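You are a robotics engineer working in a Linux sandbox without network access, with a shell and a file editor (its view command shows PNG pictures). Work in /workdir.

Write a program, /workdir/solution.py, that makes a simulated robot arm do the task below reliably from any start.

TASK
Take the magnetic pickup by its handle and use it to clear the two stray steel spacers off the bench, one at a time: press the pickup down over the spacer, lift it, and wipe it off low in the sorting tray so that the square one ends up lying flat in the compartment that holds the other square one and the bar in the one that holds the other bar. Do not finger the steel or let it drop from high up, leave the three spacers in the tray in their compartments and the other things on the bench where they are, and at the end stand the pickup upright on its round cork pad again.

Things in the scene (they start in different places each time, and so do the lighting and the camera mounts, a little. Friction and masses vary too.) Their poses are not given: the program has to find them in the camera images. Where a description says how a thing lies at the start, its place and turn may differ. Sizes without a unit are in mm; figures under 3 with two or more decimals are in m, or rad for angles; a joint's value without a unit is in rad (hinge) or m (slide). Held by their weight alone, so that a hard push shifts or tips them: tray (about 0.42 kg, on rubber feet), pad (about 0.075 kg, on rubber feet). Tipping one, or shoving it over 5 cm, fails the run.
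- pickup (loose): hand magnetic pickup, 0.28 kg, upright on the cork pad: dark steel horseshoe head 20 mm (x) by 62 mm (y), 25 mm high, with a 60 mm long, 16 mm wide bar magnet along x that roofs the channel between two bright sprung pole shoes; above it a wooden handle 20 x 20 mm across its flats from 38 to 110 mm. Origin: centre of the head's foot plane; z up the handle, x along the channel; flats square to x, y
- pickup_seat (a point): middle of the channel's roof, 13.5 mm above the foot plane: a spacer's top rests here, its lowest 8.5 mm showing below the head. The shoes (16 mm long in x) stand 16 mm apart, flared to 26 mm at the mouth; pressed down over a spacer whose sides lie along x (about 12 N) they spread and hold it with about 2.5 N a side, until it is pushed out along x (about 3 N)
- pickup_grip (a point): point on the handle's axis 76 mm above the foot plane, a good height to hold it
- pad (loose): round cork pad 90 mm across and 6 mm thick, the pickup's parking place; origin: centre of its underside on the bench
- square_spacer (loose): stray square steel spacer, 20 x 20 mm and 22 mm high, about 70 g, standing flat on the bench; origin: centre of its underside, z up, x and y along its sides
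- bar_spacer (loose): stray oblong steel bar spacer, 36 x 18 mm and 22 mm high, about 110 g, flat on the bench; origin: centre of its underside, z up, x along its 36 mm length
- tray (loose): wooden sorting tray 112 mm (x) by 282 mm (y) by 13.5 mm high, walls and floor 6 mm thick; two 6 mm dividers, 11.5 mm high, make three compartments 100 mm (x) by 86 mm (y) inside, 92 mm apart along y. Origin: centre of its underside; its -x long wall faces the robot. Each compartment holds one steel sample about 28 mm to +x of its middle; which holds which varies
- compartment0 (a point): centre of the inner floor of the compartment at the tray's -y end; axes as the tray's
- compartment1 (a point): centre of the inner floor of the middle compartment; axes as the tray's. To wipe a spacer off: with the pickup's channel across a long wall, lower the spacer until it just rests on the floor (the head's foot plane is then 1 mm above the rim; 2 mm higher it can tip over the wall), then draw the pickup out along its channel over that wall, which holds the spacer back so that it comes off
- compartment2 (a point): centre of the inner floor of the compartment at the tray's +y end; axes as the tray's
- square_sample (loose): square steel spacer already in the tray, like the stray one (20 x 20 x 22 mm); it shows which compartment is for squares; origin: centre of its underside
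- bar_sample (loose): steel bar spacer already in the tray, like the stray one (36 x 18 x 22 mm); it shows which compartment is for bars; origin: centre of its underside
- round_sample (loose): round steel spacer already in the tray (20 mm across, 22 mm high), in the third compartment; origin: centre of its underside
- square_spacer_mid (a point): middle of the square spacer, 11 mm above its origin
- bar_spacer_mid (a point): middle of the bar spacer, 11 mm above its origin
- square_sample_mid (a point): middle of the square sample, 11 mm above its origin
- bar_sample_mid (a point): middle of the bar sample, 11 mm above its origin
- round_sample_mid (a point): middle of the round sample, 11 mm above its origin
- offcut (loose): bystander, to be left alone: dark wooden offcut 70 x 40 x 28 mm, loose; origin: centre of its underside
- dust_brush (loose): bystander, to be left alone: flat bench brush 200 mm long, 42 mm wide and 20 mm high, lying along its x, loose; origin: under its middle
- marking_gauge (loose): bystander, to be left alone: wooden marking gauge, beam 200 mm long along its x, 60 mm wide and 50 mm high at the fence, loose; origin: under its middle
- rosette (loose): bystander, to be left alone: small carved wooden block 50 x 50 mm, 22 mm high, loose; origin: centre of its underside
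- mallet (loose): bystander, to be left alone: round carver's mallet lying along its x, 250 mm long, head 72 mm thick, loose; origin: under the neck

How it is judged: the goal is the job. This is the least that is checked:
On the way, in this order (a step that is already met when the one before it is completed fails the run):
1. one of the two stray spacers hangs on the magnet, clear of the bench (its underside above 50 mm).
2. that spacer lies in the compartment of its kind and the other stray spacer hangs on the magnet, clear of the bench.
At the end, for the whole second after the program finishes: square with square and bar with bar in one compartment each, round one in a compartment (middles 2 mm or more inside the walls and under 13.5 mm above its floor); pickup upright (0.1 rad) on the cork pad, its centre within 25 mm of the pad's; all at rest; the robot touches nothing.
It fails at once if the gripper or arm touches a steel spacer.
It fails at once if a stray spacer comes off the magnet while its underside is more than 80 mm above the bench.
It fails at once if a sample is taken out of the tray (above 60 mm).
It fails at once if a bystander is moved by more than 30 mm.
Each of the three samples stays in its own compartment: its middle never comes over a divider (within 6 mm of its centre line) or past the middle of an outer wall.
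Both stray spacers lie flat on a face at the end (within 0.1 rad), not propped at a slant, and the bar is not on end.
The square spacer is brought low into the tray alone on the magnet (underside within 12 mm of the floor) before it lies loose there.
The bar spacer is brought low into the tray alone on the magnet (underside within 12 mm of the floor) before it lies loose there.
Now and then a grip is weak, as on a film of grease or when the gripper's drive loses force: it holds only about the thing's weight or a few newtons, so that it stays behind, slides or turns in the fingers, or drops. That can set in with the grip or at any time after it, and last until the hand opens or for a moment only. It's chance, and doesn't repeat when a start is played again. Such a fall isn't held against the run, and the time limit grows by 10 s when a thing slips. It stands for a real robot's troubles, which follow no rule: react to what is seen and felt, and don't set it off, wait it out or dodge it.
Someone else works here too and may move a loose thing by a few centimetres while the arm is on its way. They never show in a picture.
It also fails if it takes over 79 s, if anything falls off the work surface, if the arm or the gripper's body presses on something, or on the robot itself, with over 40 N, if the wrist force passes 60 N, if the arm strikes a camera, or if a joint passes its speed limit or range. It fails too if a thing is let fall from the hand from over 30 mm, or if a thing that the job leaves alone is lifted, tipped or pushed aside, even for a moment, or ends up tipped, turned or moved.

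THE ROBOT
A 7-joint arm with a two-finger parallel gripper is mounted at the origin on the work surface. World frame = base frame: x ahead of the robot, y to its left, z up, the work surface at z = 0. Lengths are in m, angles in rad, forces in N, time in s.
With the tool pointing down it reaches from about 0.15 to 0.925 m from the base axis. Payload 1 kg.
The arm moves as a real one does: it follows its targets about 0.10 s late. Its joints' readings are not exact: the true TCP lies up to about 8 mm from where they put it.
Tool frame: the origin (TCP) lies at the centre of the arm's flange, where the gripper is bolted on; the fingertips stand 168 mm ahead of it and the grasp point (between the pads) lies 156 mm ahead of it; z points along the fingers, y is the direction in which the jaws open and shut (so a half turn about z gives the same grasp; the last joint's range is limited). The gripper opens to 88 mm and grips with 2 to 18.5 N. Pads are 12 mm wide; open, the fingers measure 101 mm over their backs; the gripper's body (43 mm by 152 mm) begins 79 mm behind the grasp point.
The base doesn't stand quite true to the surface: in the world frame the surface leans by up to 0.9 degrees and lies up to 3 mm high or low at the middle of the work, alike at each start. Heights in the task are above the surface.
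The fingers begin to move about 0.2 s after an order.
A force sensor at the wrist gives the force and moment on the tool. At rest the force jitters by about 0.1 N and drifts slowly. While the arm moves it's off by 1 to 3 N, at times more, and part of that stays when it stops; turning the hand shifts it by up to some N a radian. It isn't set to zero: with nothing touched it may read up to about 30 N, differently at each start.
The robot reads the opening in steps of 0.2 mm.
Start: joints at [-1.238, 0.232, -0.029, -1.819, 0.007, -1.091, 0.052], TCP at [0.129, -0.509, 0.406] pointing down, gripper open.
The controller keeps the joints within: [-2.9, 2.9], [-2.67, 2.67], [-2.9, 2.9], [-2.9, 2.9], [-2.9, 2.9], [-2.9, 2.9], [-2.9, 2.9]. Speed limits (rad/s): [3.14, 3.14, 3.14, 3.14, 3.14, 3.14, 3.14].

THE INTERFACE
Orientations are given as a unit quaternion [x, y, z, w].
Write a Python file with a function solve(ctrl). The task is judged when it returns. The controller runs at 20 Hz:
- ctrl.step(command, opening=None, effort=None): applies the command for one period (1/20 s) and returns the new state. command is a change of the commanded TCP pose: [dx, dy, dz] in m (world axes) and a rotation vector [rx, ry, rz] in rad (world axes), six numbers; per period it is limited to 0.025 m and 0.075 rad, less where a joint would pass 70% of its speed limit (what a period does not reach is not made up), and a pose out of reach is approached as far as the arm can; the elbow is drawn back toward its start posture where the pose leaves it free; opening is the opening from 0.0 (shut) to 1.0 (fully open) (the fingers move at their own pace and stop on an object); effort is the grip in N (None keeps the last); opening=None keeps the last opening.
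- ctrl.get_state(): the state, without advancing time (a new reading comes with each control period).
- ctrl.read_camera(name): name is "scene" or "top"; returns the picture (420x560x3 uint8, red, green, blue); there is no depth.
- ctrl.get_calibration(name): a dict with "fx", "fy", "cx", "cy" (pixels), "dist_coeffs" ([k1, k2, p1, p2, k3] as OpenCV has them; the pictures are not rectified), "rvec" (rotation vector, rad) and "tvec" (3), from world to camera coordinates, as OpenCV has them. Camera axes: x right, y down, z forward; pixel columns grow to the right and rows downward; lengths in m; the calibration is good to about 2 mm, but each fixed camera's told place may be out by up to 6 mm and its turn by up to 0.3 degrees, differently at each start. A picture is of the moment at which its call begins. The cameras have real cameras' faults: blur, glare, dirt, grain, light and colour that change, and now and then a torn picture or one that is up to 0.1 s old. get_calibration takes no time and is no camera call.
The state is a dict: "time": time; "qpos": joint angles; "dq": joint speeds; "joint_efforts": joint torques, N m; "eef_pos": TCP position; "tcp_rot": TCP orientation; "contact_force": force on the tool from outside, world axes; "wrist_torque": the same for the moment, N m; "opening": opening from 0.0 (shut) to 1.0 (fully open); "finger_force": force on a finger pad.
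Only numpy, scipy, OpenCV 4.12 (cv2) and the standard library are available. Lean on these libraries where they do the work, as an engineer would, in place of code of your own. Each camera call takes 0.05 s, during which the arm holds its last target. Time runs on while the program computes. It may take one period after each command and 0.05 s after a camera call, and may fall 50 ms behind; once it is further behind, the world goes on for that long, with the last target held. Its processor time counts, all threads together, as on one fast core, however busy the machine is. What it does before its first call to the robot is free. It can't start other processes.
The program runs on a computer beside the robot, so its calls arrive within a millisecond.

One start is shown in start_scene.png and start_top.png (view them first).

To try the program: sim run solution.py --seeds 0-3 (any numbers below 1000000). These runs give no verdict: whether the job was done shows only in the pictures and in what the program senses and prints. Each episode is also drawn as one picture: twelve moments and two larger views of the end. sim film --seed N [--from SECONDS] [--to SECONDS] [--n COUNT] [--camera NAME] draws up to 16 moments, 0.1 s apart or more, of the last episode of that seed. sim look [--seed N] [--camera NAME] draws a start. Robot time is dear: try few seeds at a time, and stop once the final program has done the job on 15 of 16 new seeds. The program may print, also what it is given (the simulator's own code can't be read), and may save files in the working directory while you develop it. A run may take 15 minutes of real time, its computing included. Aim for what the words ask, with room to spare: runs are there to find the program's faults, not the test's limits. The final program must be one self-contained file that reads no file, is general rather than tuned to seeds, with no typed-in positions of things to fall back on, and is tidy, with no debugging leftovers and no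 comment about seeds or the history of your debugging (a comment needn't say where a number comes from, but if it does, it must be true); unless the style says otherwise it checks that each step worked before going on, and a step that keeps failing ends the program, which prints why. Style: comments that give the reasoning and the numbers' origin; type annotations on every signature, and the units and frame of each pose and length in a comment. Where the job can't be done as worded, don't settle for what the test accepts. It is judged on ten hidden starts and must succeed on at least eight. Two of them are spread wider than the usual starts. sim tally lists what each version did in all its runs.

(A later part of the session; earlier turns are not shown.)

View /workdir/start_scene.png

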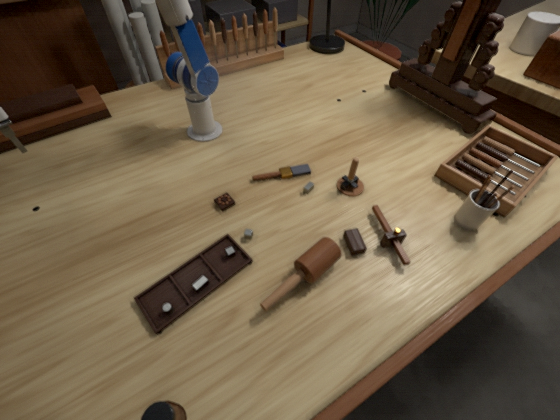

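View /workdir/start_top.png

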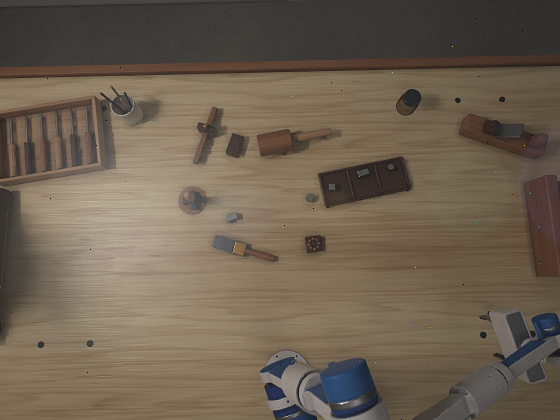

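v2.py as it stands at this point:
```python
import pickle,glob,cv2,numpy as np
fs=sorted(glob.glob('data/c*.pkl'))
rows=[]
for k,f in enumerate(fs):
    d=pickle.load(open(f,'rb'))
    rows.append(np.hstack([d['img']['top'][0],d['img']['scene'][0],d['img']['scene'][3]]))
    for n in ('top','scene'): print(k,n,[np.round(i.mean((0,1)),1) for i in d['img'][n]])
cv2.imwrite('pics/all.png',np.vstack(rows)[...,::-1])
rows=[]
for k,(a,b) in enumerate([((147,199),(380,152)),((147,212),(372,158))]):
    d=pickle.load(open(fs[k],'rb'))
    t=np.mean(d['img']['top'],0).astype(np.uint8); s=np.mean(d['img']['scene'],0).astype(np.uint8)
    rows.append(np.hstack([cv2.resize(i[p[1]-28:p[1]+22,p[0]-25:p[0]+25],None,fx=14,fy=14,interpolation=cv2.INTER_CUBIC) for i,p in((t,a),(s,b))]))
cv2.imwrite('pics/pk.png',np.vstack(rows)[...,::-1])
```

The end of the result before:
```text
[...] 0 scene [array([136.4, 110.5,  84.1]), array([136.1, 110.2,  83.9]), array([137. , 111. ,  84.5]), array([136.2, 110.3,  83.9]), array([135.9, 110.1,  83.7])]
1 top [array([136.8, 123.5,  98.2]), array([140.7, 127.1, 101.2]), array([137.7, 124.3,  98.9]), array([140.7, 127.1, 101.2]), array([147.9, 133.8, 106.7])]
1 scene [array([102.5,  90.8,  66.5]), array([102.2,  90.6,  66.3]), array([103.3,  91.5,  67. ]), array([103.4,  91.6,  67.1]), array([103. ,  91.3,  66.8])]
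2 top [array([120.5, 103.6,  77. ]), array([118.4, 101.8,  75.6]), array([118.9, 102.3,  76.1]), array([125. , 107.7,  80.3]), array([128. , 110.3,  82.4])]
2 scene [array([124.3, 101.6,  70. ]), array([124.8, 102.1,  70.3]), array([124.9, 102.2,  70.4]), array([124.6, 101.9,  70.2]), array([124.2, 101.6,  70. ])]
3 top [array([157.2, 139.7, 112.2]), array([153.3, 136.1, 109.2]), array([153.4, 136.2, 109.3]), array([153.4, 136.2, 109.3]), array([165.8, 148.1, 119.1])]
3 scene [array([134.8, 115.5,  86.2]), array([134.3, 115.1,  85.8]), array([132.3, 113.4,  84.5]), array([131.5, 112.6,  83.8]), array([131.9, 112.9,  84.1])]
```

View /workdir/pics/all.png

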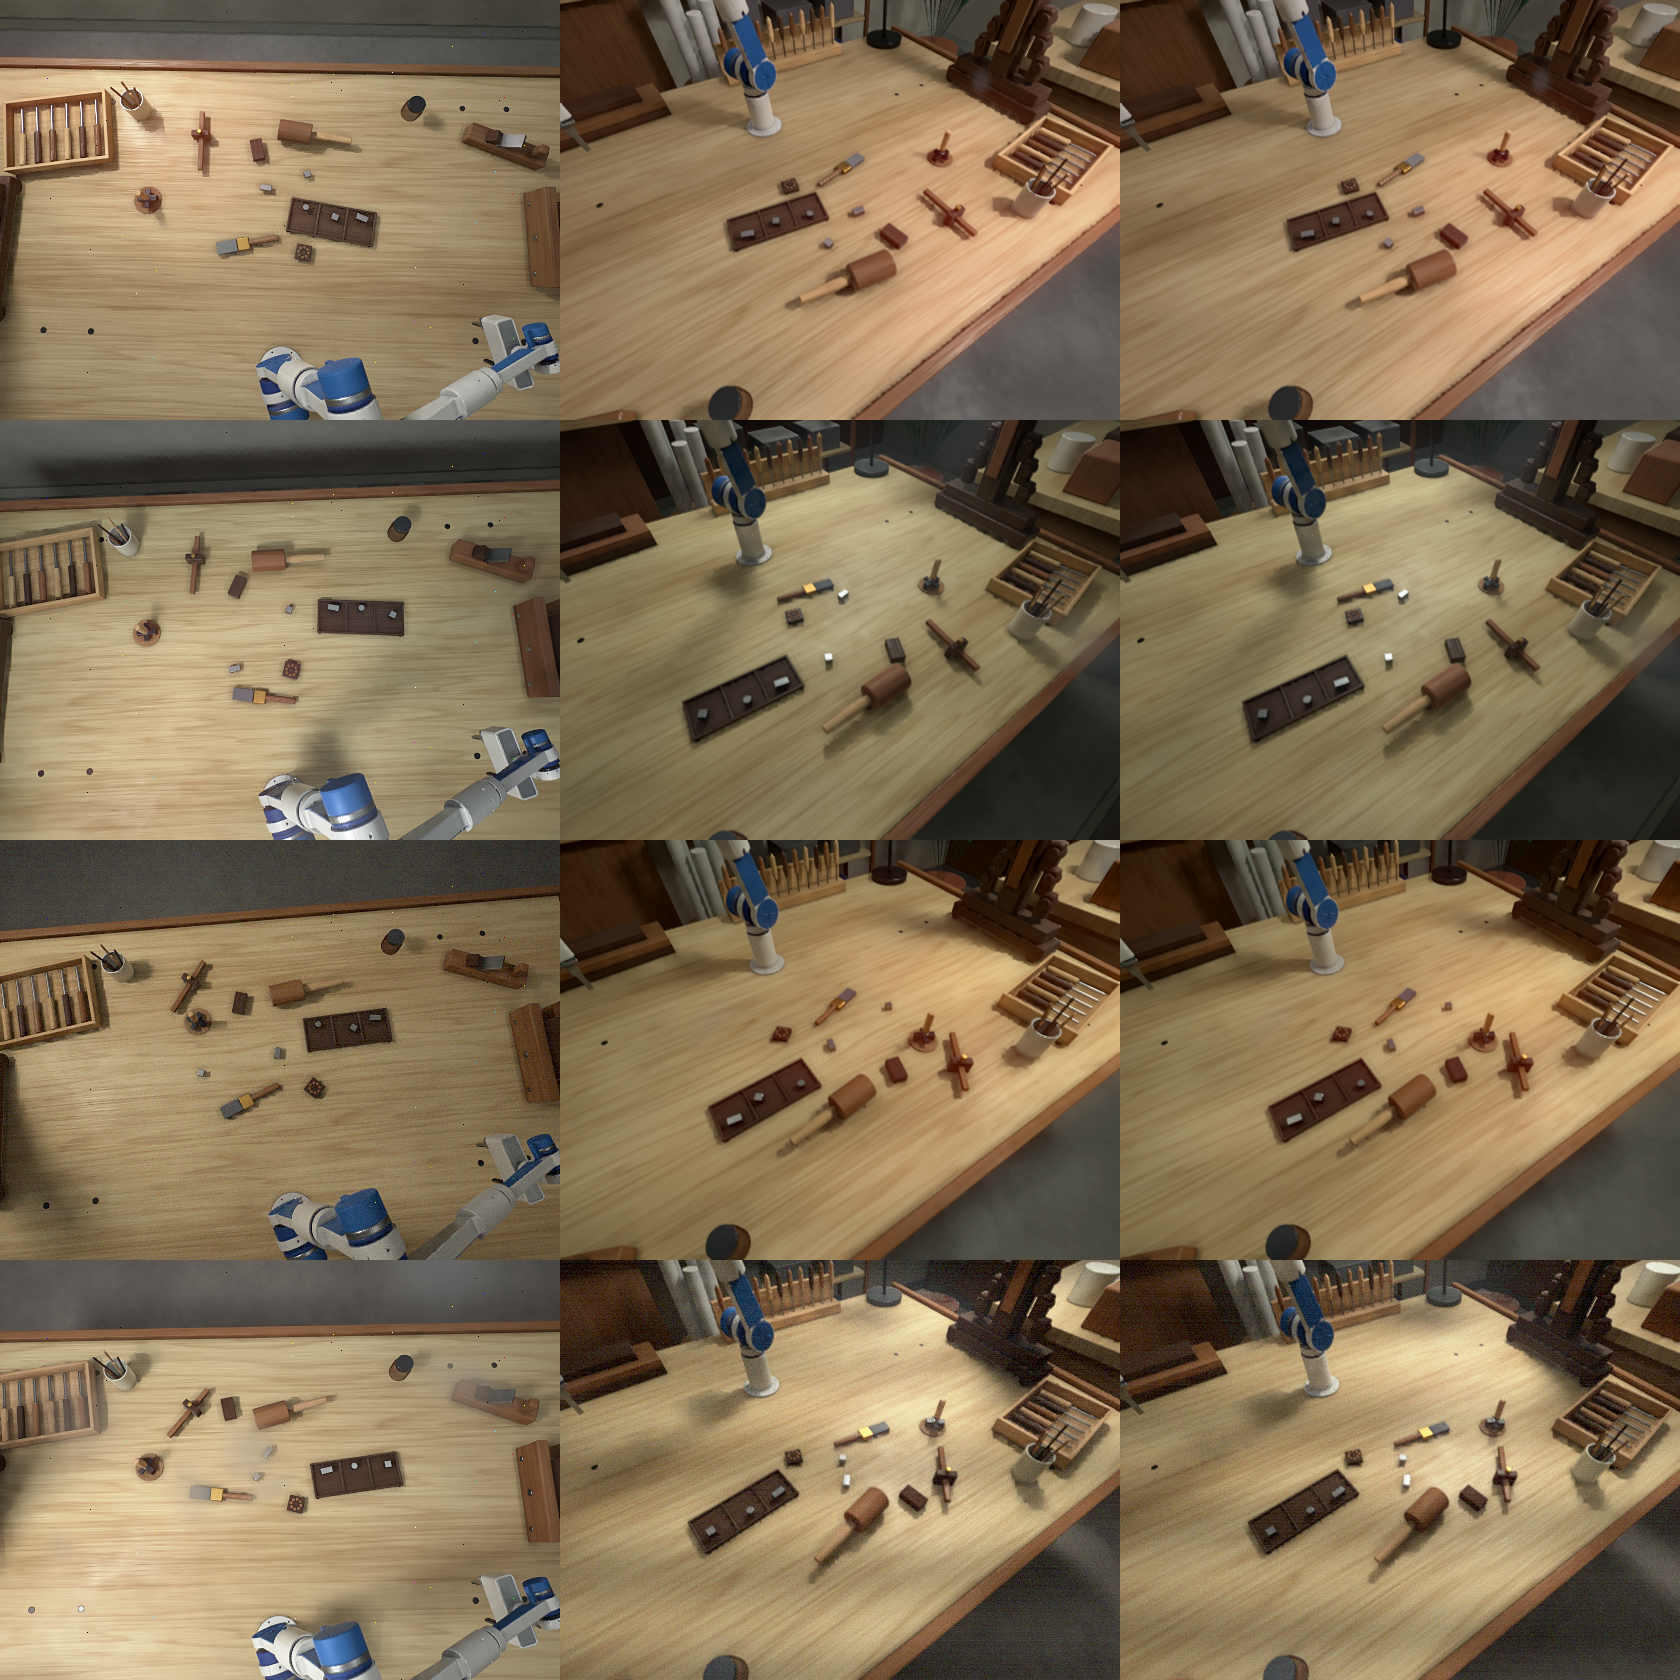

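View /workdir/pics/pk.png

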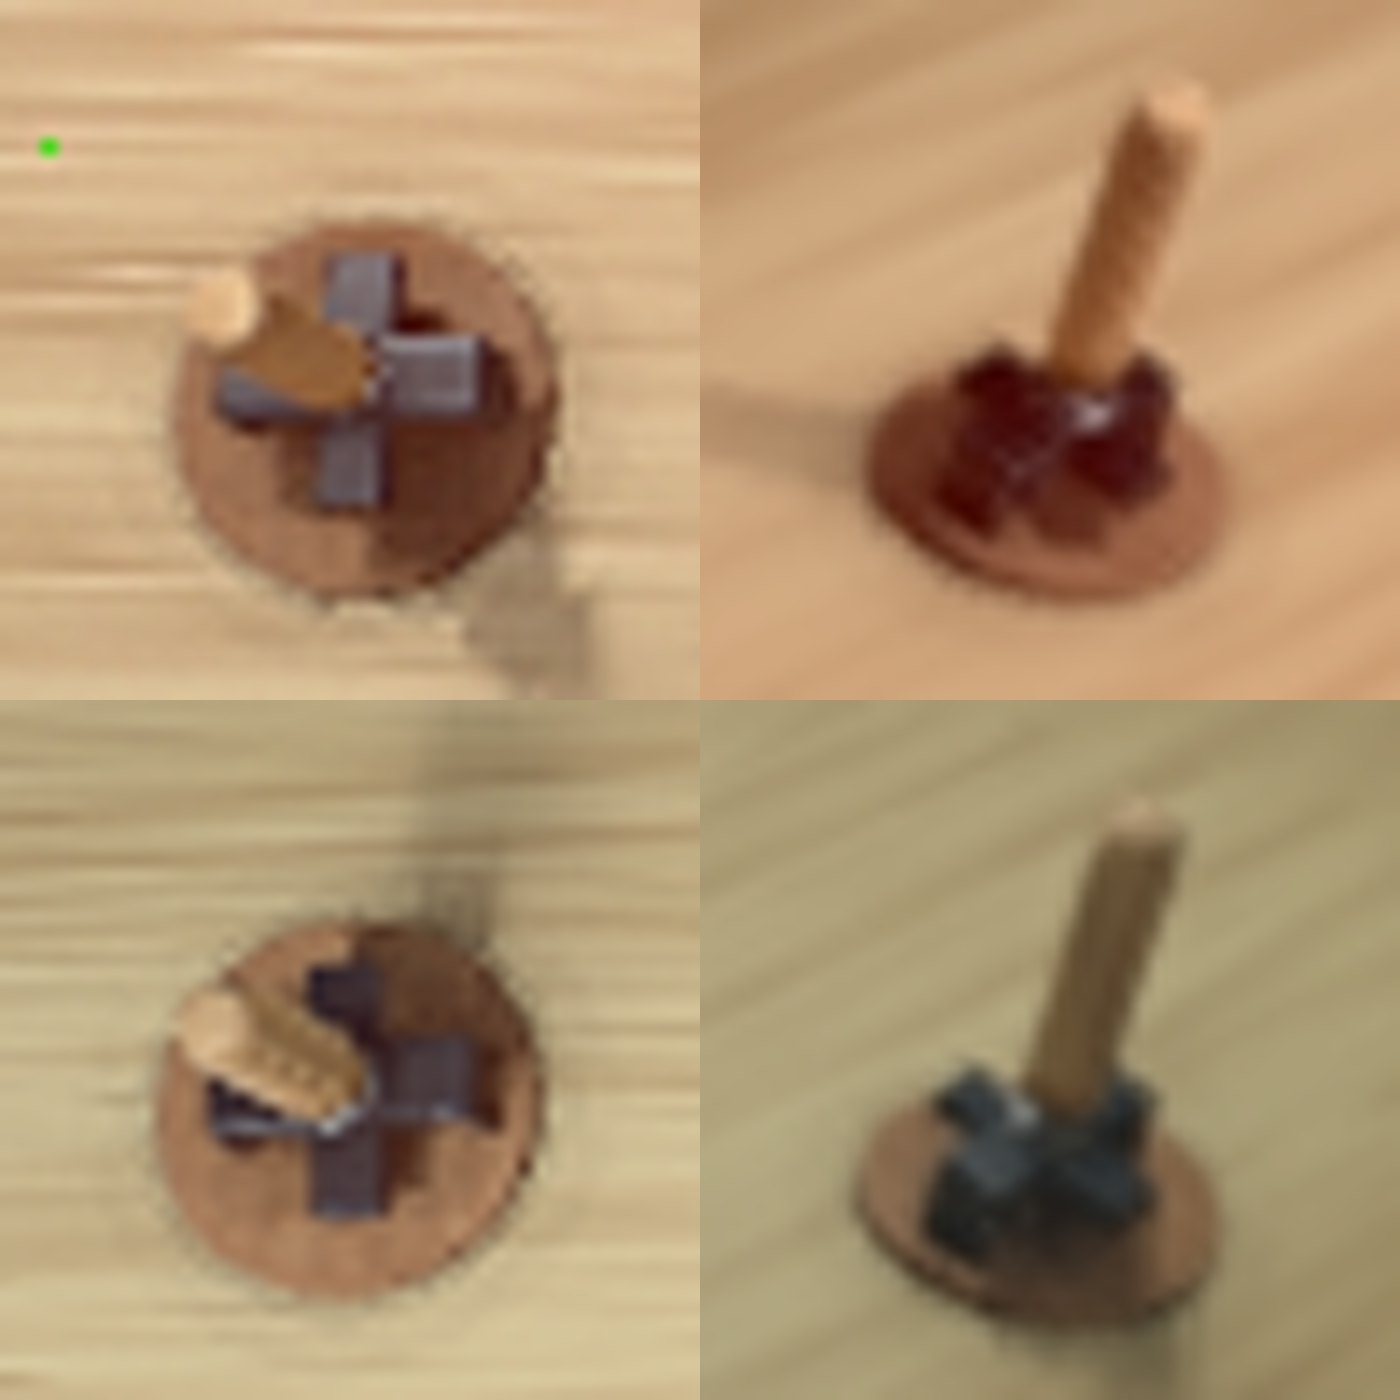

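```bash
cd /workdir; mkdir -p looks; time for s in $(seq 100 139); do for c in top scene; do p=$(sim look --seed $s --camera $c | sed 's/picture: //'); mv $p looks/${c}_$s.png; done; done; python3 -c "
import cv2,numpy as np
ims=[cv2.imread(f'looks/top_{s}.png')[70:320,100:460] for s in range(100,130)]
cv2.imwrite('pics/all.png',np.vstack([np.hstack(ims[i:i+5]) for i in range(0,30,5)]))"; sim tally
```

View /workdir/pics/all.png

```text
version 1, cap.py: 4 runs, on seeds 0-3; peak wrist force 0 N, highest fall 0 mm, largest shift of a thing to be left alone 0 mm
The program as it stands hasn't run.

real	3m5.318s
user	0m3.253s
sys	0m0.:00s
```

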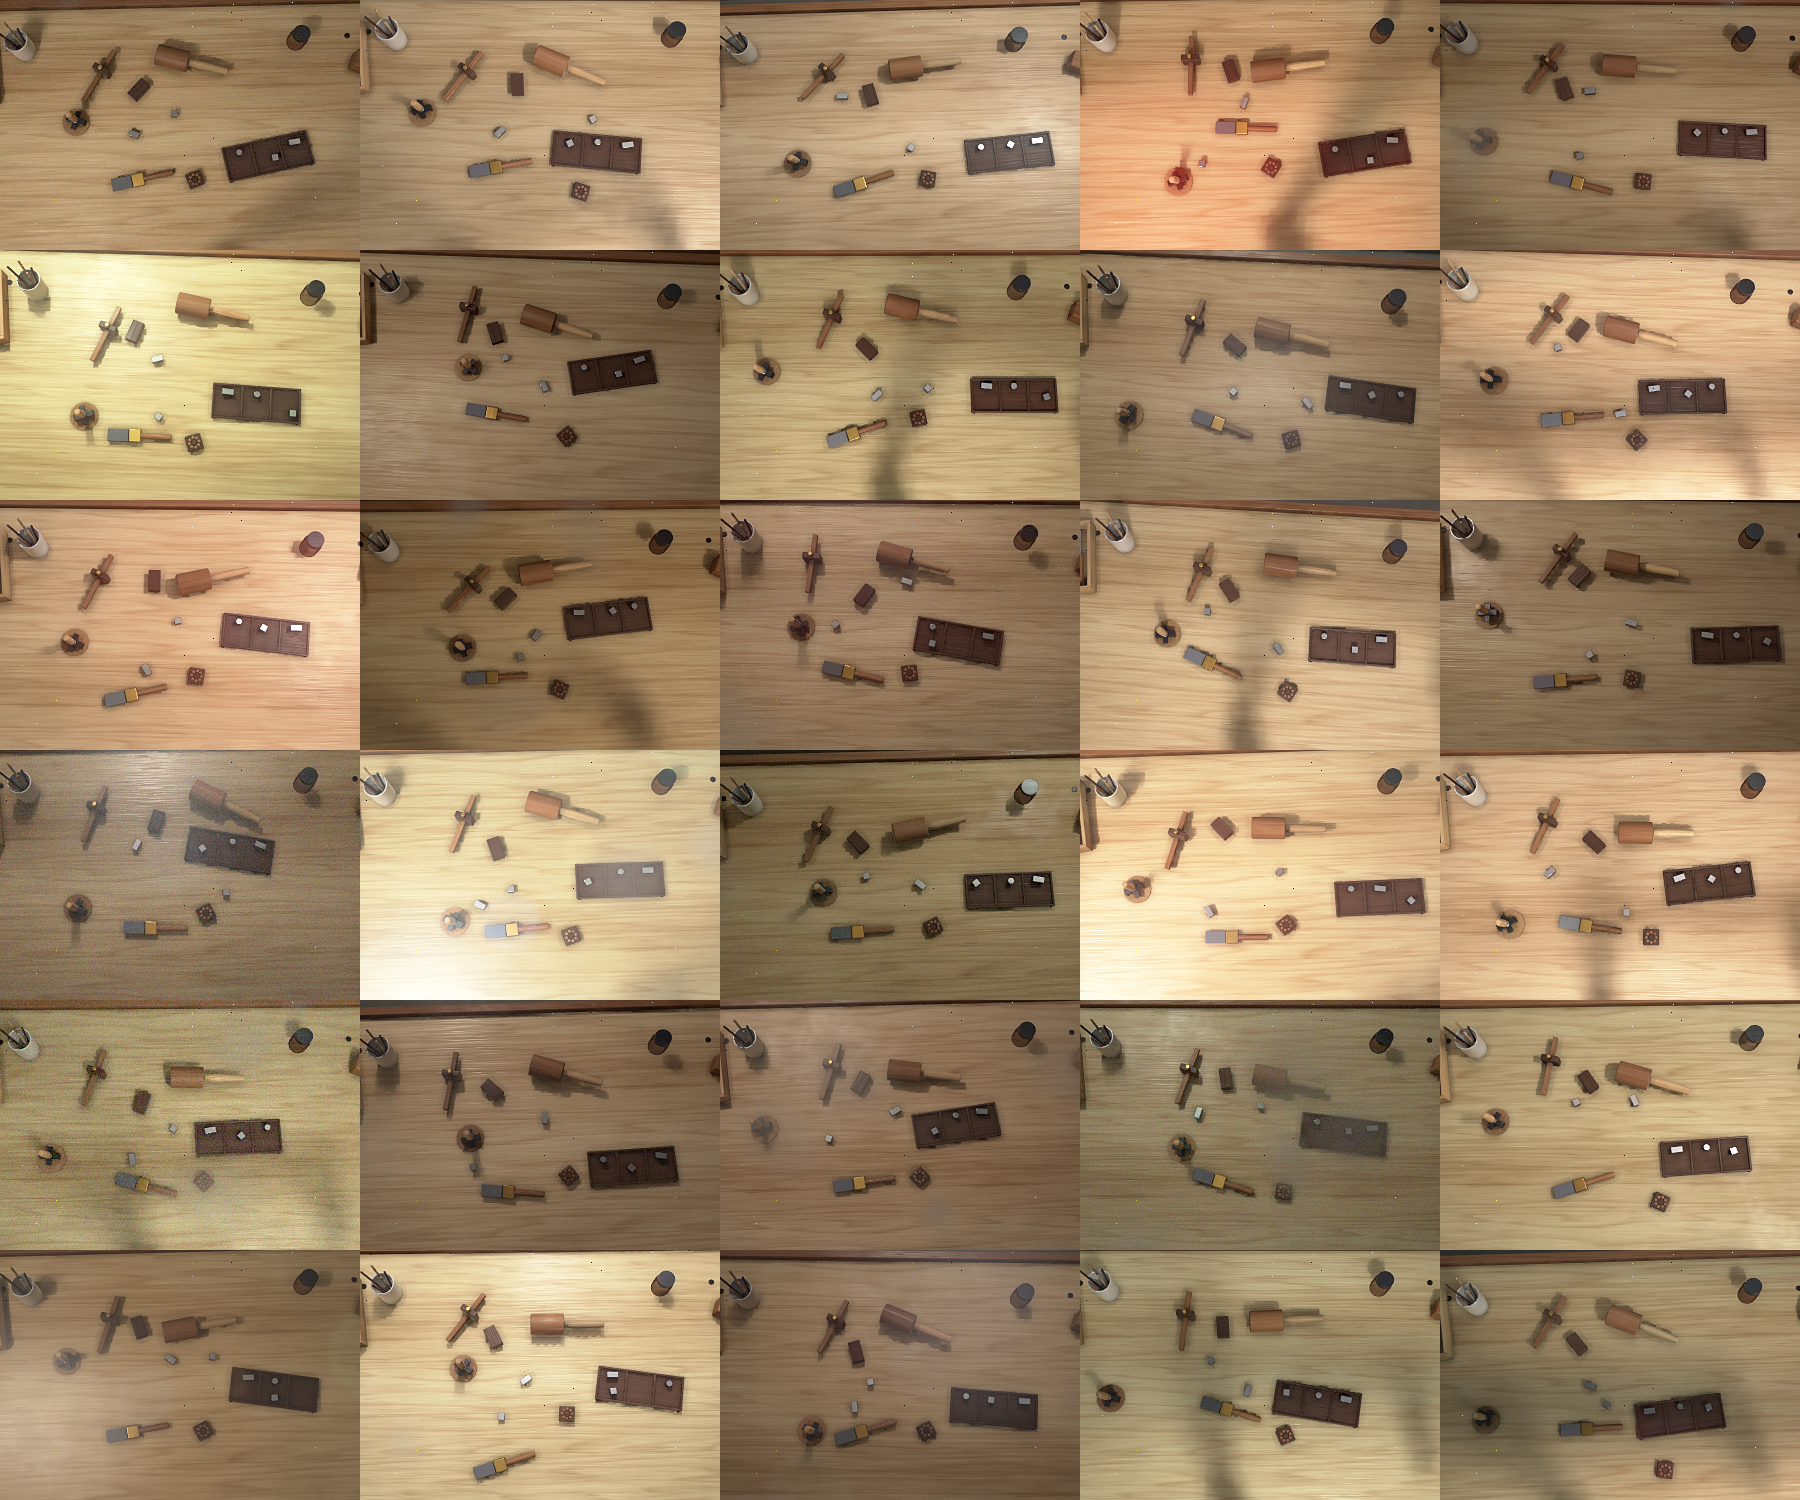

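```bash
cd /workdir; cat > v3.py <<'E'
import cv2,numpy as np
out=[]
for s in range(100,140):
    im=cv2.imread(f'looks/top_{s}.png')
    g=cv2.blur(im[...,1].astype(np.float32),(70,26))/cv2.blur(im[...,1].astype(np.float32),(130,90))
    g[:130]=9;g[290:]=9;g[:,:290]=9;g[:,440:]=9
    y,x=np.unravel_index(g.argmin(),g.shape)
    c=im[y-32:y+32,x-60:x+60].astype(np.float32); c=(c-c.min())/(c.max()-c.min())*255
    c=cv2.resize(c.astype(np.uint8),None,fx=3,fy=3,interpolation=cv2.INTER_CUBIC)
    cv2.putText(c,str(s),(3,18),0,.6,(0,0,255),2);out.append(c)
cv2.imwrite('pics/all.png',np.vstack([np.hstack(out[i:i+5]) for i in range(0,40,5)]))
E
python3 v3.py
```

View /workdir/pics/all.png

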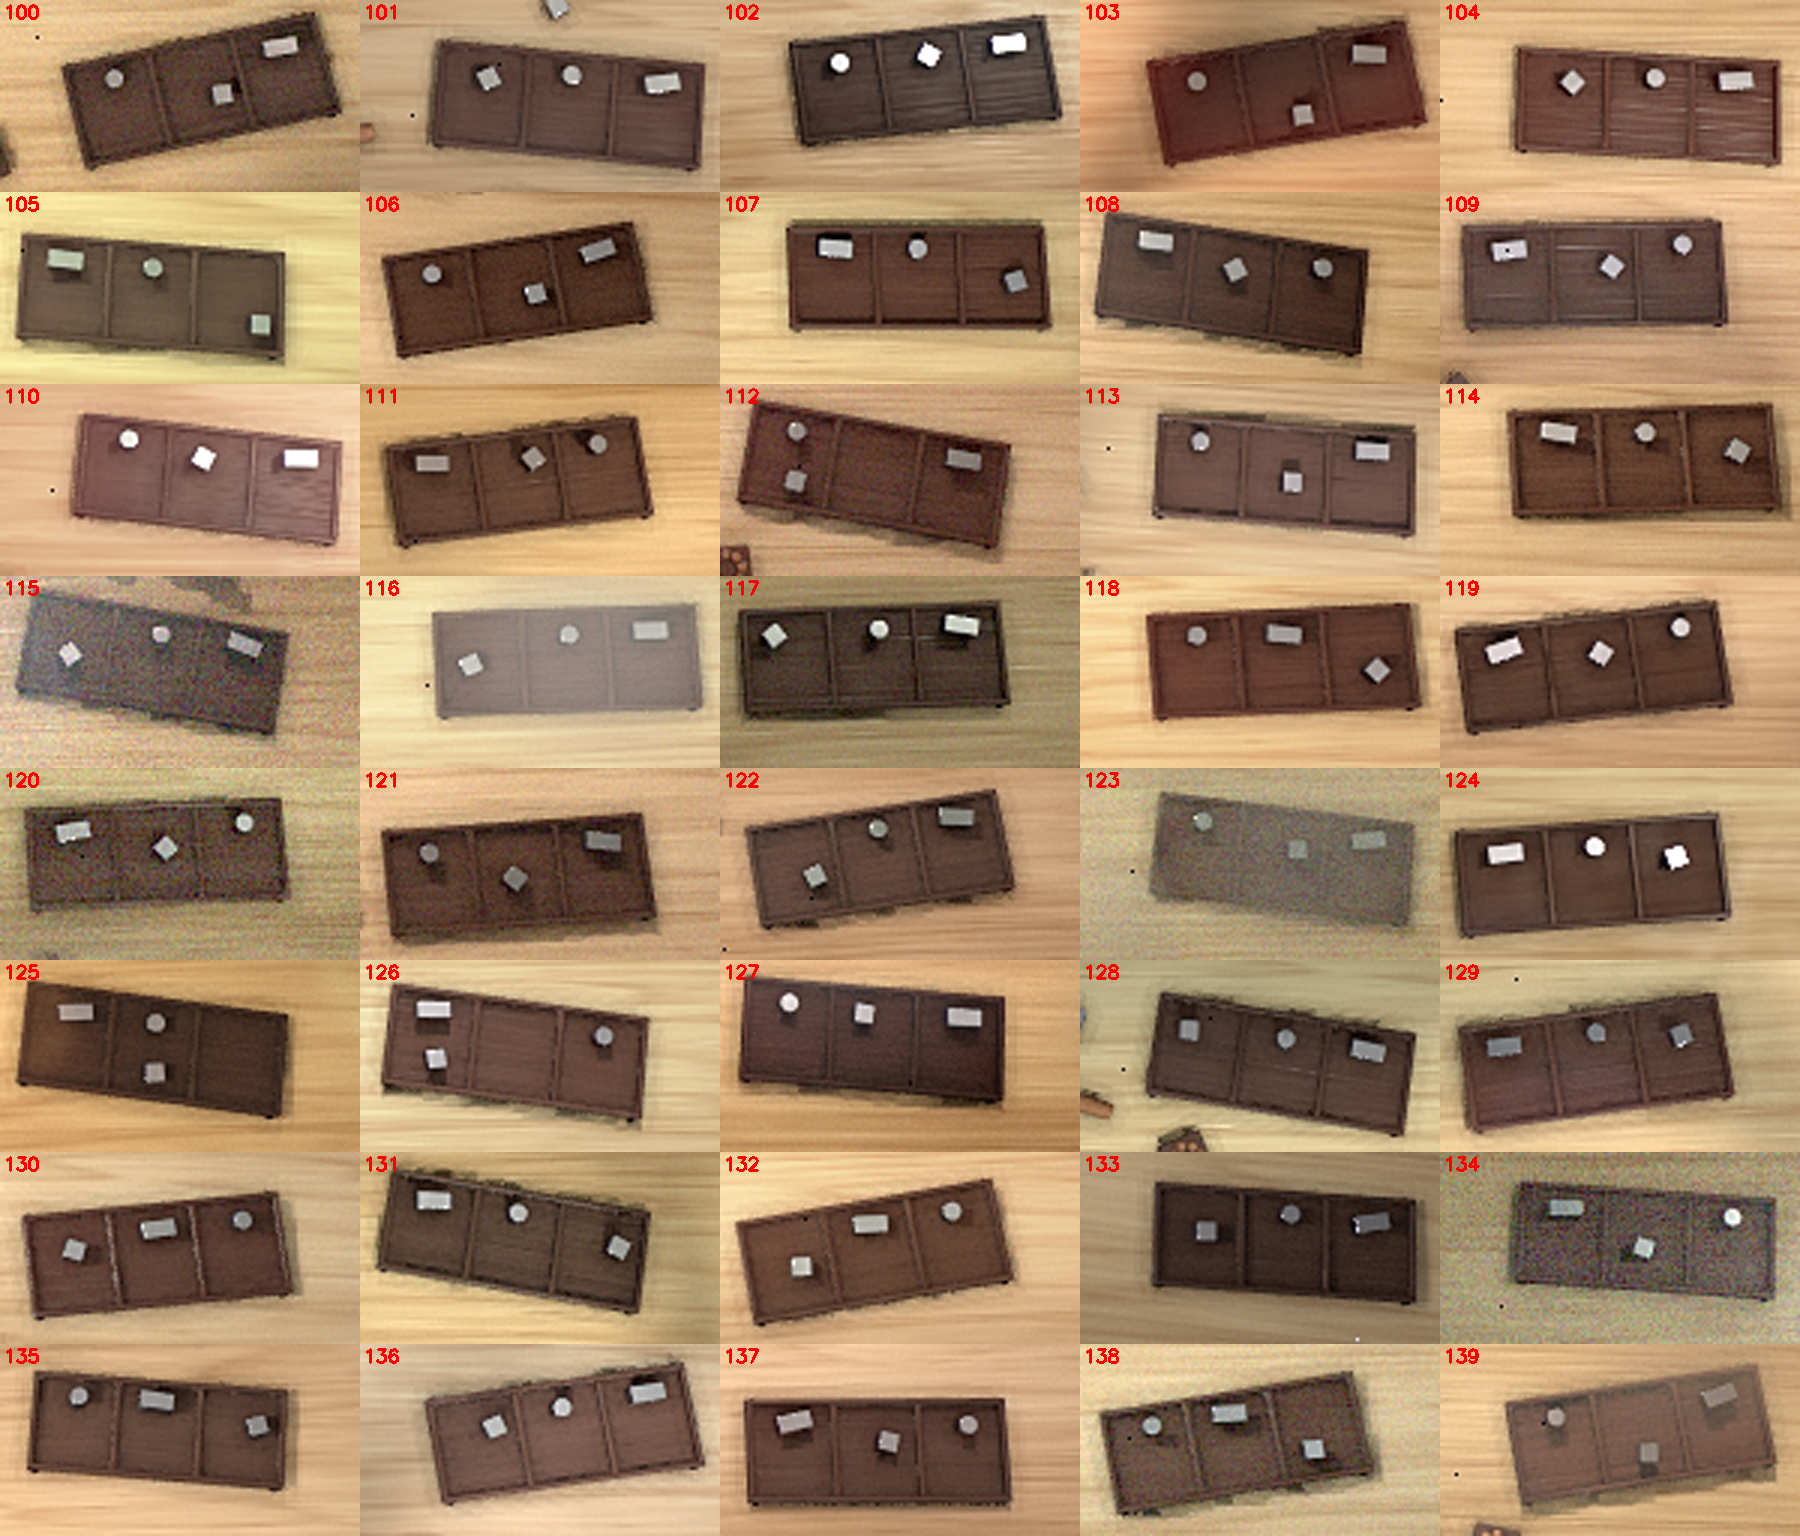

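```bash
cd /workdir; cat > v4.py <<'E'
import pickle,glob,cv2,numpy as np
fs=sorted(glob.glob('data/c*.pkl'))
rows=[]
for f in fs[:2]:
    d=pickle.load(open(f,'rb')); r=[]
    for n in('top','scene'):
        c=d['cal'][n]; X,Y=np.meshgrid(np.arange(.9,.1,-.00125),np.arange(.6,-.5,-.00125),indexing='ij')
        P=np.stack([X,Y,0*X],-1).reshape(-1,3)
        K=np.array([[c['fx'],0,c['cx']],[0,c['fy'],c['cy']],[0,0,1]])
        uv=cv2.projectPoints(P,c['rvec'],c['tvec'],K,c['dist_coeffs'])[0].reshape(*X.shape,2).astype(np.float32)
        im=cv2.remap(np.mean(d['img'][n],0).astype(np.uint8),uv,None,cv2.INTER_CUBIC)
        im[::80]=0;im[:,::80]=0
        r.append(im)
    rows.append(np.hstack(r))
cv2.imwrite('pics/all.png',np.vstack(rows)[...,::-1])
E
python3 v4.py
```

View /workdir/pics/all.png

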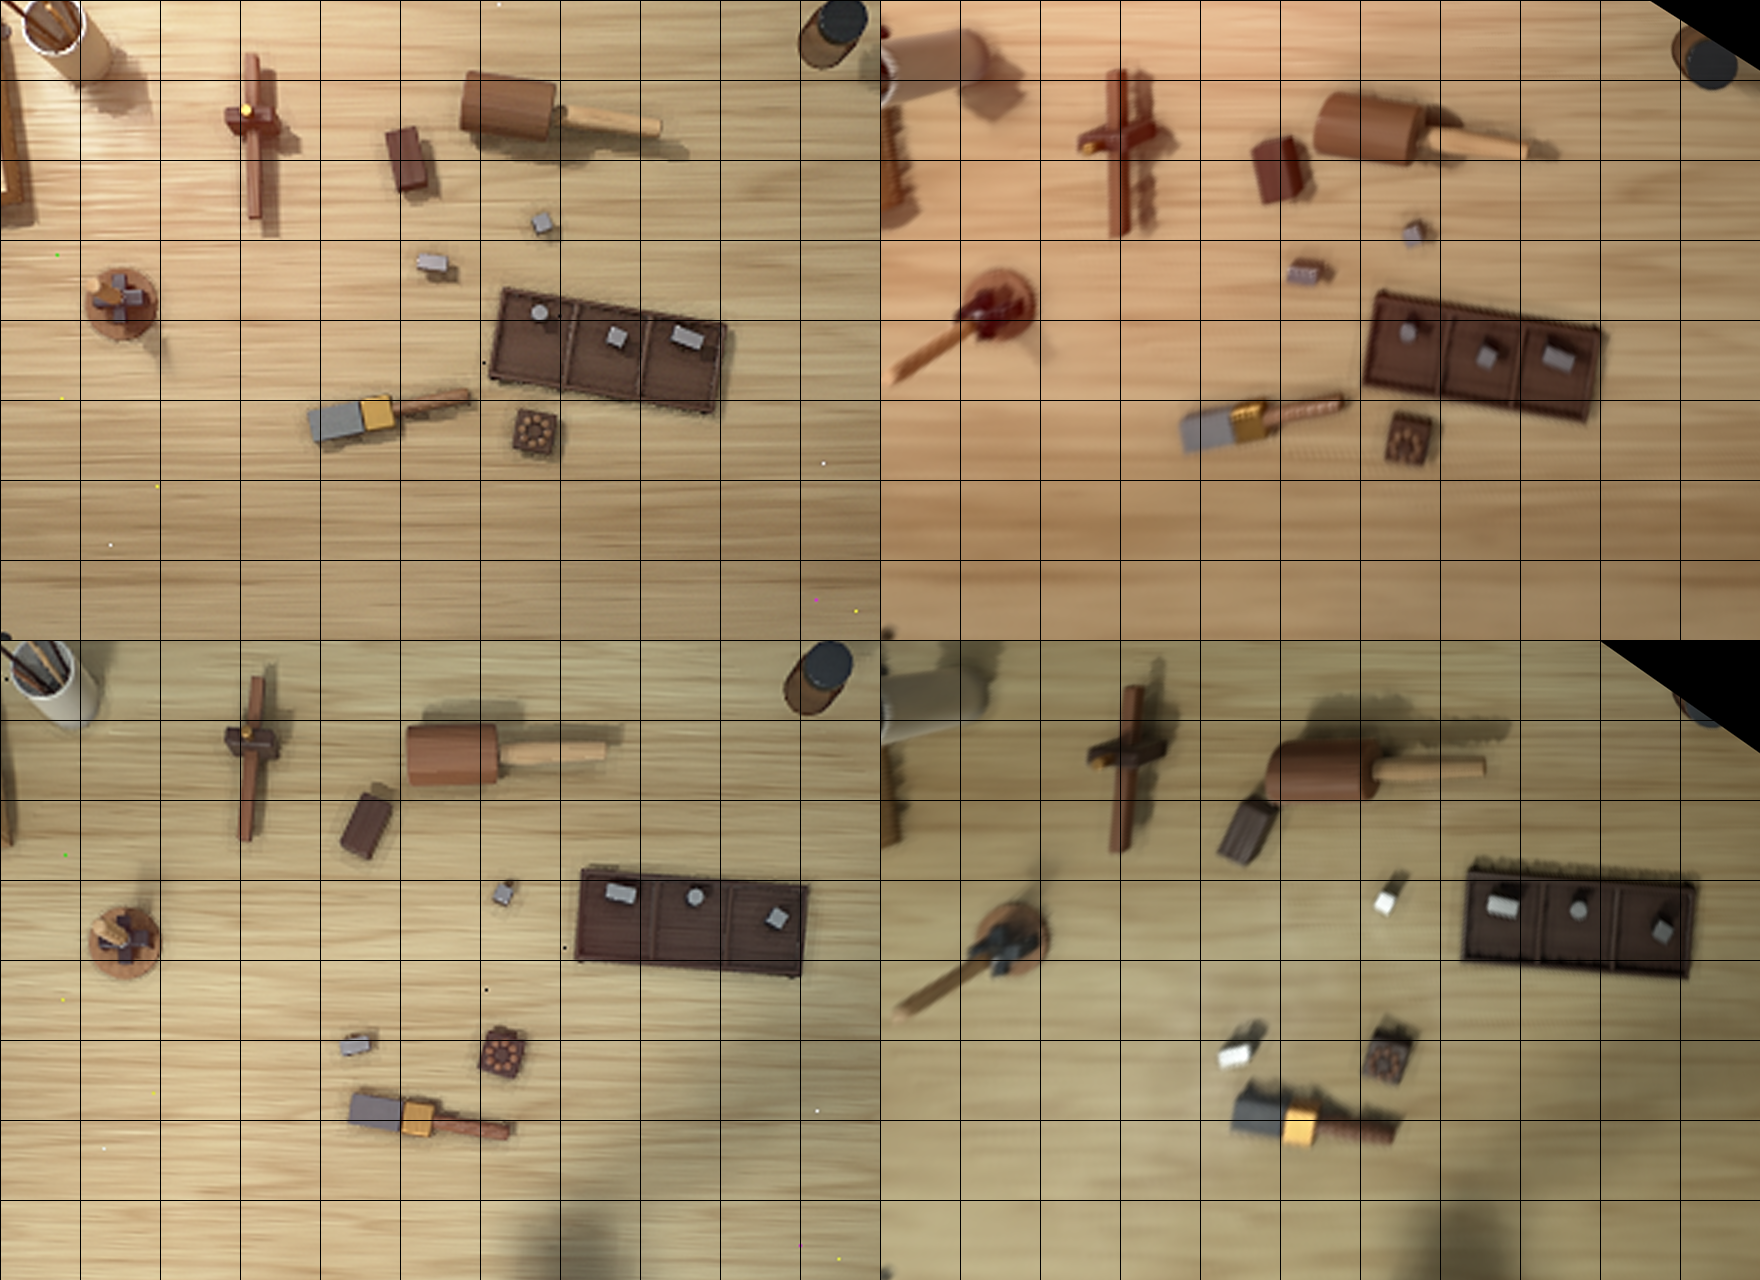

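```bash
cd /workdir; mkdir -p exp; cat > e1.py <<'E'
import numpy as np, pickle, os
from scipy.spatial.transform import Rotation as Ro
def down(yaw): # jaws along yaw
    y=np.array([np.cos(yaw),np.sin(yaw),0]);z=np.array([0,0,-1.]);return Ro.from_matrix(np.stack([np.cross(y,z),y,z],1))
def solve(ctrl):
    d={'cal':{n:ctrl.get_calibration(n) for n in('scene','top')},'log':[],'shots':[],'touch':[]}
    s=ctrl.get_state(); C={'p':s['eef_pos'].copy(),'r':Ro.from_quat(s['tcp_rot']),'s':s}
    def step(p,r,**k):
        C['s']=ctrl.step(np.r_[p-C['p'],(r*C['r'].inv()).as_rotvec()],**k);C['p']=p.copy();C['r']=r;d['log'].append((p.copy(),r.as_quat(),C['s']))
    def move(p,r,v=.35,**k):
        p=np.array(p,float);p0,r0=C['p'].copy(),C['r'];w=(r*r0.inv()).as_rotvec()
        n=int(max(np.linalg.norm(p-p0)/v*1.5,np.linalg.norm(w)/1.3*1.5,.4)*20)+1
        for i in range(1,n+1):
            u=i/n;u=u*u*(3-2*u);step(p0+u*(p-p0),Ro.from_rotvec(w*u)*r0,**k)
    def wait(n,**k):
        for i in range(n):step(C['p'],C['r'],**k)
    def shot(t):
        d['shots'].append((t,ctrl.get_state(),{n:[ctrl.read_camera(n) for i in range(3)] for n in('scene','top')}))
    shot('start')
    for (x,y,yaw) in [(.3,-.3,-3.14),(.65,-.3,-3.14),(.5,.25,-3.14),(.3,.35,-2.4),(.65,.42,-1.57)]:
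        r=down(yaw)
        move([x,y,.168+.15],r,opening=.6);move([x,y,.168+.05],r);wait(6);shot('open')
        move([x,y,.168+.015],r,opening=0.,effort=10);wait(12)
        f0=C['s']['contact_force'][2]
        for i in range(60):
            step(C['p']-[0,0,.0005],r)
            if C['s']['contact_force'][2]-f0>4:break
        wait(5);print(x,y,'cmd',C['p'].round(4),'read',C['s']['eef_pos'].round(4),C['s']['contact_force'][2]-f0,C['s']['qpos'].round(2))
        shot('touch')
        move([x,y,.168+.15],r)
    move([.52,.447,.168+.15],down(-3.14),opening=.7);move([.52,.447,.168+.125],down(-3.14));wait(6);shot('above')
    move([.52,.447,.168+.048],down(-3.14),v=.1);wait(6);shot('around')
    wait(25,opening=0,effort=18.5);shot('closed');print(C['s'])
    move([.52,.447,.168+.1],down(-3.14),v=.1);wait(6);shot('lift');print(C['s'])
    for yaw in(-3.14,-2.4,-1.57):
        move([.5,.25,.168+.1],down(yaw));move([.5,.25,.168+.07],down(yaw));wait(6);shot('held');print(C['s']['contact_force'],C['s']['wrist_torque'])
    pickle.dump(d,open('/workdir/exp/e1_%d.pkl'%round(d['cal']['top']['tvec'][2]*1e4),'wb'))
E
sim run e1.py --seeds 0-1; ls exp pics
```

```text
seed 0: stopped at 43.70 s: the program stopped with an error, or used up its computing time (43.7 s)
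  peaks (forces smoothed over 0.04 s; joint_speed as a share of its limit): {'wrist_N': 9.47, 'joint_speed': 0.4}
  printed:
    Traceback (most recent call last):
      File "/workdir/e1.py", line 37, in solve
        pickle.dump(d,open('/workdir/exp/e1_%d.pkl'%round(d['cal']['top']['tvec'][2]*1e4),'wb'))
        ~~~~~~~~~~~^^^^^^^^^^^^^^^^^^^^^^^^^^^^^^^^^^^^^^^^^^^^^^^^^^^^^^^^^^^^^^^^^^^^^^^^^^^^^
    OSError: [Errno 27] File too large
    0.3 -0.3 cmd [ 0.3    -0.3     0.1725] read [ 0.3    -0.3002  0.1741] 9.041113161612037 [-0.7   0.43 -0.02 -2.24  0.01 -0.47  0.84]
    0.65 -0.3 cmd [ 0.65  -0.3    0.175] read [ 0.6502 -0.3002  0.1775] 6.374196849202578 [-0.43  0.78  0.06 -1.51 -0.06 -0.85  1.22]
    0.5 0.25 cmd [0.5   0.25  0.171] read [0.5    0.2499 0.173 ] 7.075168288472166 [ 0.5   0.58  0.02 -1.93 -0.02 -0.63  2.11]
    0.3 0.35 cmd [0.3    0.35   0.1695] read [0.3    0.3499 0.1713] 8.73942894556146 [ 0.92  0.48  0.01 -2.16 -0.01 -0.5   1.77]
    0.65 0.42 cmd [0.65   0.42   0.1715] read [0.65   0.4199 0.1744] 6.39373512034924 [ 0.56  0.87  0.09 -1.33 -0.09 -0.94  0.67]
    {'time': 36.1, 'qpos': array([ 0.76537519,  0.69657111, -0.01499496, -1.56984942,  0.01120999,
           -0.87631558,  2.31588035]), 'dq': array([-0.01647883, -0.00458024,  0.02107407, -0.00511505, -0.01701413,
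           -0.00063285,  0.01105234]), 'joint_efforts': array([ -1.0237093 , -21.84594504,   0.11313086,   4.18525392,
            -0.33646062,   0.22104264,   0.05180035]), 'eef_pos': array([0.51999875, 0.44682886, 0.21673295]), 'tcp_rot': array([ 7.07673789e-01, -7.06538941e-01,  4.86099744e-04,  5.44588686e-04]), 'contact_force': array([ 3.30411367,  5.36066486, -9.18662166]), 'wrist_torque': array([ 0.21985963, -0.02881121,  0.05524991]), 'finger_force': 0.0, 'opening': 0.00492510213345438}
    {'time': 37.5, 'qpos': array([ 0.7523194 ,  0.6331769 ,  0.00451385, -1.54415634, -0.00448187,
           -0.96506996,  2.32773356]), 'dq': array([-1.09355227e-02, -1.29671147e-05,  1.09346138e-02, -2.62515894e-03,
           -1.31618130e-02,  1.33461999e-03,  7.47946260e-03]), 'joint_efforts': array([ -1.03474273, -20.96774407,   0.24740438,   5.43243314,
            -0.37521302,  -0.24710596,   0.05240877]), 'eef_pos': array([0.52014435, 0.44695065, 0.26880418]), 'tcp_rot': array([ 7.07663393e-01, -7.06549436e-01,  4.94473571e-04,  4.15624329e-04]), 'contact_force': array([ 3.53597967,  4.97171628, -9.31909107]), 'wrist_torque': array([ 0.20697904, -0.0282794 ,  0.05388041]), 'finger_force': 0.0, 'opening': 0.00492510213345438}
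    [ 3.2094348   5.35886773 -9.08659538] [ 0.21559936 -0.04262454  0.04866986]
    [ 2.35778041  5.47917804 -9.53510528] [ 0.15967483 -0.00086312  0.03569179]
    [ 1.14936982  4.59951564 -9.19135419] [ 0.07517842 -0.00810424  0.01036704]
seed 1: stopped at 43.70 s: the program stopped with an error, or used up its computing time (43.7 s)
  peaks (forces smoothed over 0.04 s; joint_speed as a share of its limit): {'wrist_N': 9.29, 'joint_speed': 0.4}
  printed:
    Traceback (most recent call last):
      File "/workdir/e1.py", line 37, in solve
        pickle.dump(d,open('/workdir/exp/e1_%d.pkl'%round(d['cal']['top']['tvec'][2]*1e4),'wb'))
        ~~~~~~~~~~~^^^^^^^^^^^^^^^^^^^^^^^^^^^^^^^^^^^^^^^^^^^^^^^^^^^^^^^^^^^^^^^^^^^^^^^^^^^^^
    OSError: [Errno 27] File too large
    0.3 -0.3 cmd [ 0.3    -0.3     0.1725] read [ 0.3    -0.3002  0.1741] 9.171247491761534 [-0.7   0.43 -0.02 -2.24  0.01 -0.47  0.84]
    0.65 -0.3 cmd [ 0.65  -0.3    0.175] read [ 0.6502 -0.3002  0.1774] 6.068377455892106 [-0.43  0.78  0.06 -1.51 -0.06 -0.85  1.22]
    0.5 0.25 cmd [0.5   0.25  0.171] read [0.5    0.2499 0.173 ] 7.26207363640151 [ 0.5   0.58  0.02 -1.93 -0.02 -0.63  2.11]
    0.3 0.35 cmd [0.3    0.35   0.1695] read [0.3    0.3498 0.1713] 8.72864465431484 [ 0.92  0.48  0.01 -2.16 -0.01 -0.5   1.77]
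    0.65 0.42 cmd [0.65   0.42   0.1715] read [0.65   0.42   0.1744] 6.339914360079057 [ 0.56  0.87  0.09 -1.33 -0.09 -0.94  0.67]
    {'time': 36.1, 'qpos': array([ 0.76538527,  0.69655184, -0.01495563, -1.56984458,  0.01118526,
           -0.87633487,  2.315895  ]), 'dq': array([-0.01547149, -0.00132381,  0.02259598, -0.00498971, -0.02104924,
            0.0033067 ,  0.01217226]), 'joint_efforts': array([ -1.03370786, -21.85205224,   0.11752459,   4.21551279,
            -0.35542827,   0.19323725,   0.06788044]), 'eef_pos': array([0.51998383, 0.44685008, 0.21674593]), 'tcp_rot': array([ 7.07688442e-01, -7.06524269e-01,  4.82886835e-04,  5.42283133e-04]), 'contact_force': array([ 0.5312725 , -5.29398434, -1.96939221]), 'wrist_torque': array([ 0.01205959, -0.01213341,  0.04251936]), 'finger_force': 0.0, 'opening': 0.00492510213345438}
    {'time': 37.5, 'qpos': array([ 0.7523072 ,  0.63315784,  0.0045484 , -1.54411894, -0.00445253,
           -0.96505237,  2.3277561 ]), 'dq': array([-0.00672047,  0.00067446,  0.01674579, -0.0004378 , -0.01265694,
           -0.00105632,  0.00936508]), 'joint_efforts': array([ -1.03613899, -20.96769845,   0.25504888,   5.44196061,
            -0.35626006,  -0.21995388,   0.06480853]), 'eef_pos': array([0.52014817, 0.44697179, 0.26882857]), 'tcp_rot': array([ 7.07655034e-01, -7.06557843e-01,  4.73343035e-04,  3.77920398e-04]), 'contact_force': array([ 0.79279203, -5.16590093, -2.41480331]), 'wrist_torque': array([ 0.01685501, -0.0184278 ,  0.04055642]), 'finger_force': 0.0, 'opening': 0.00492510213345438}
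    [ 0.48208935 -5.26999685 -2.13767559] [ 0.01477568 -0.01764555  0.04202042]
    [ 1.34133871 -4.54829022 -1.68674627] [-0.0003255   0.02051949 -0.01874833]
    [ 0.94833504 -3.94913503 -2.28966023] [-0.01354775  0.02771947 -0.0477101 ]
seed 0 drawn, picture: /workdir/pics/film_6_0.png
seed 1 drawn, picture: /workdir/pics/film_6_1.png
2 run
exp:
e1_12846.pkl
e1_13048.pkl

pics:
all.png
film_6_0.png
film_6_1.png
look_1.png
pk.png
v0.png
v1.png
v2.png
v3.png
```

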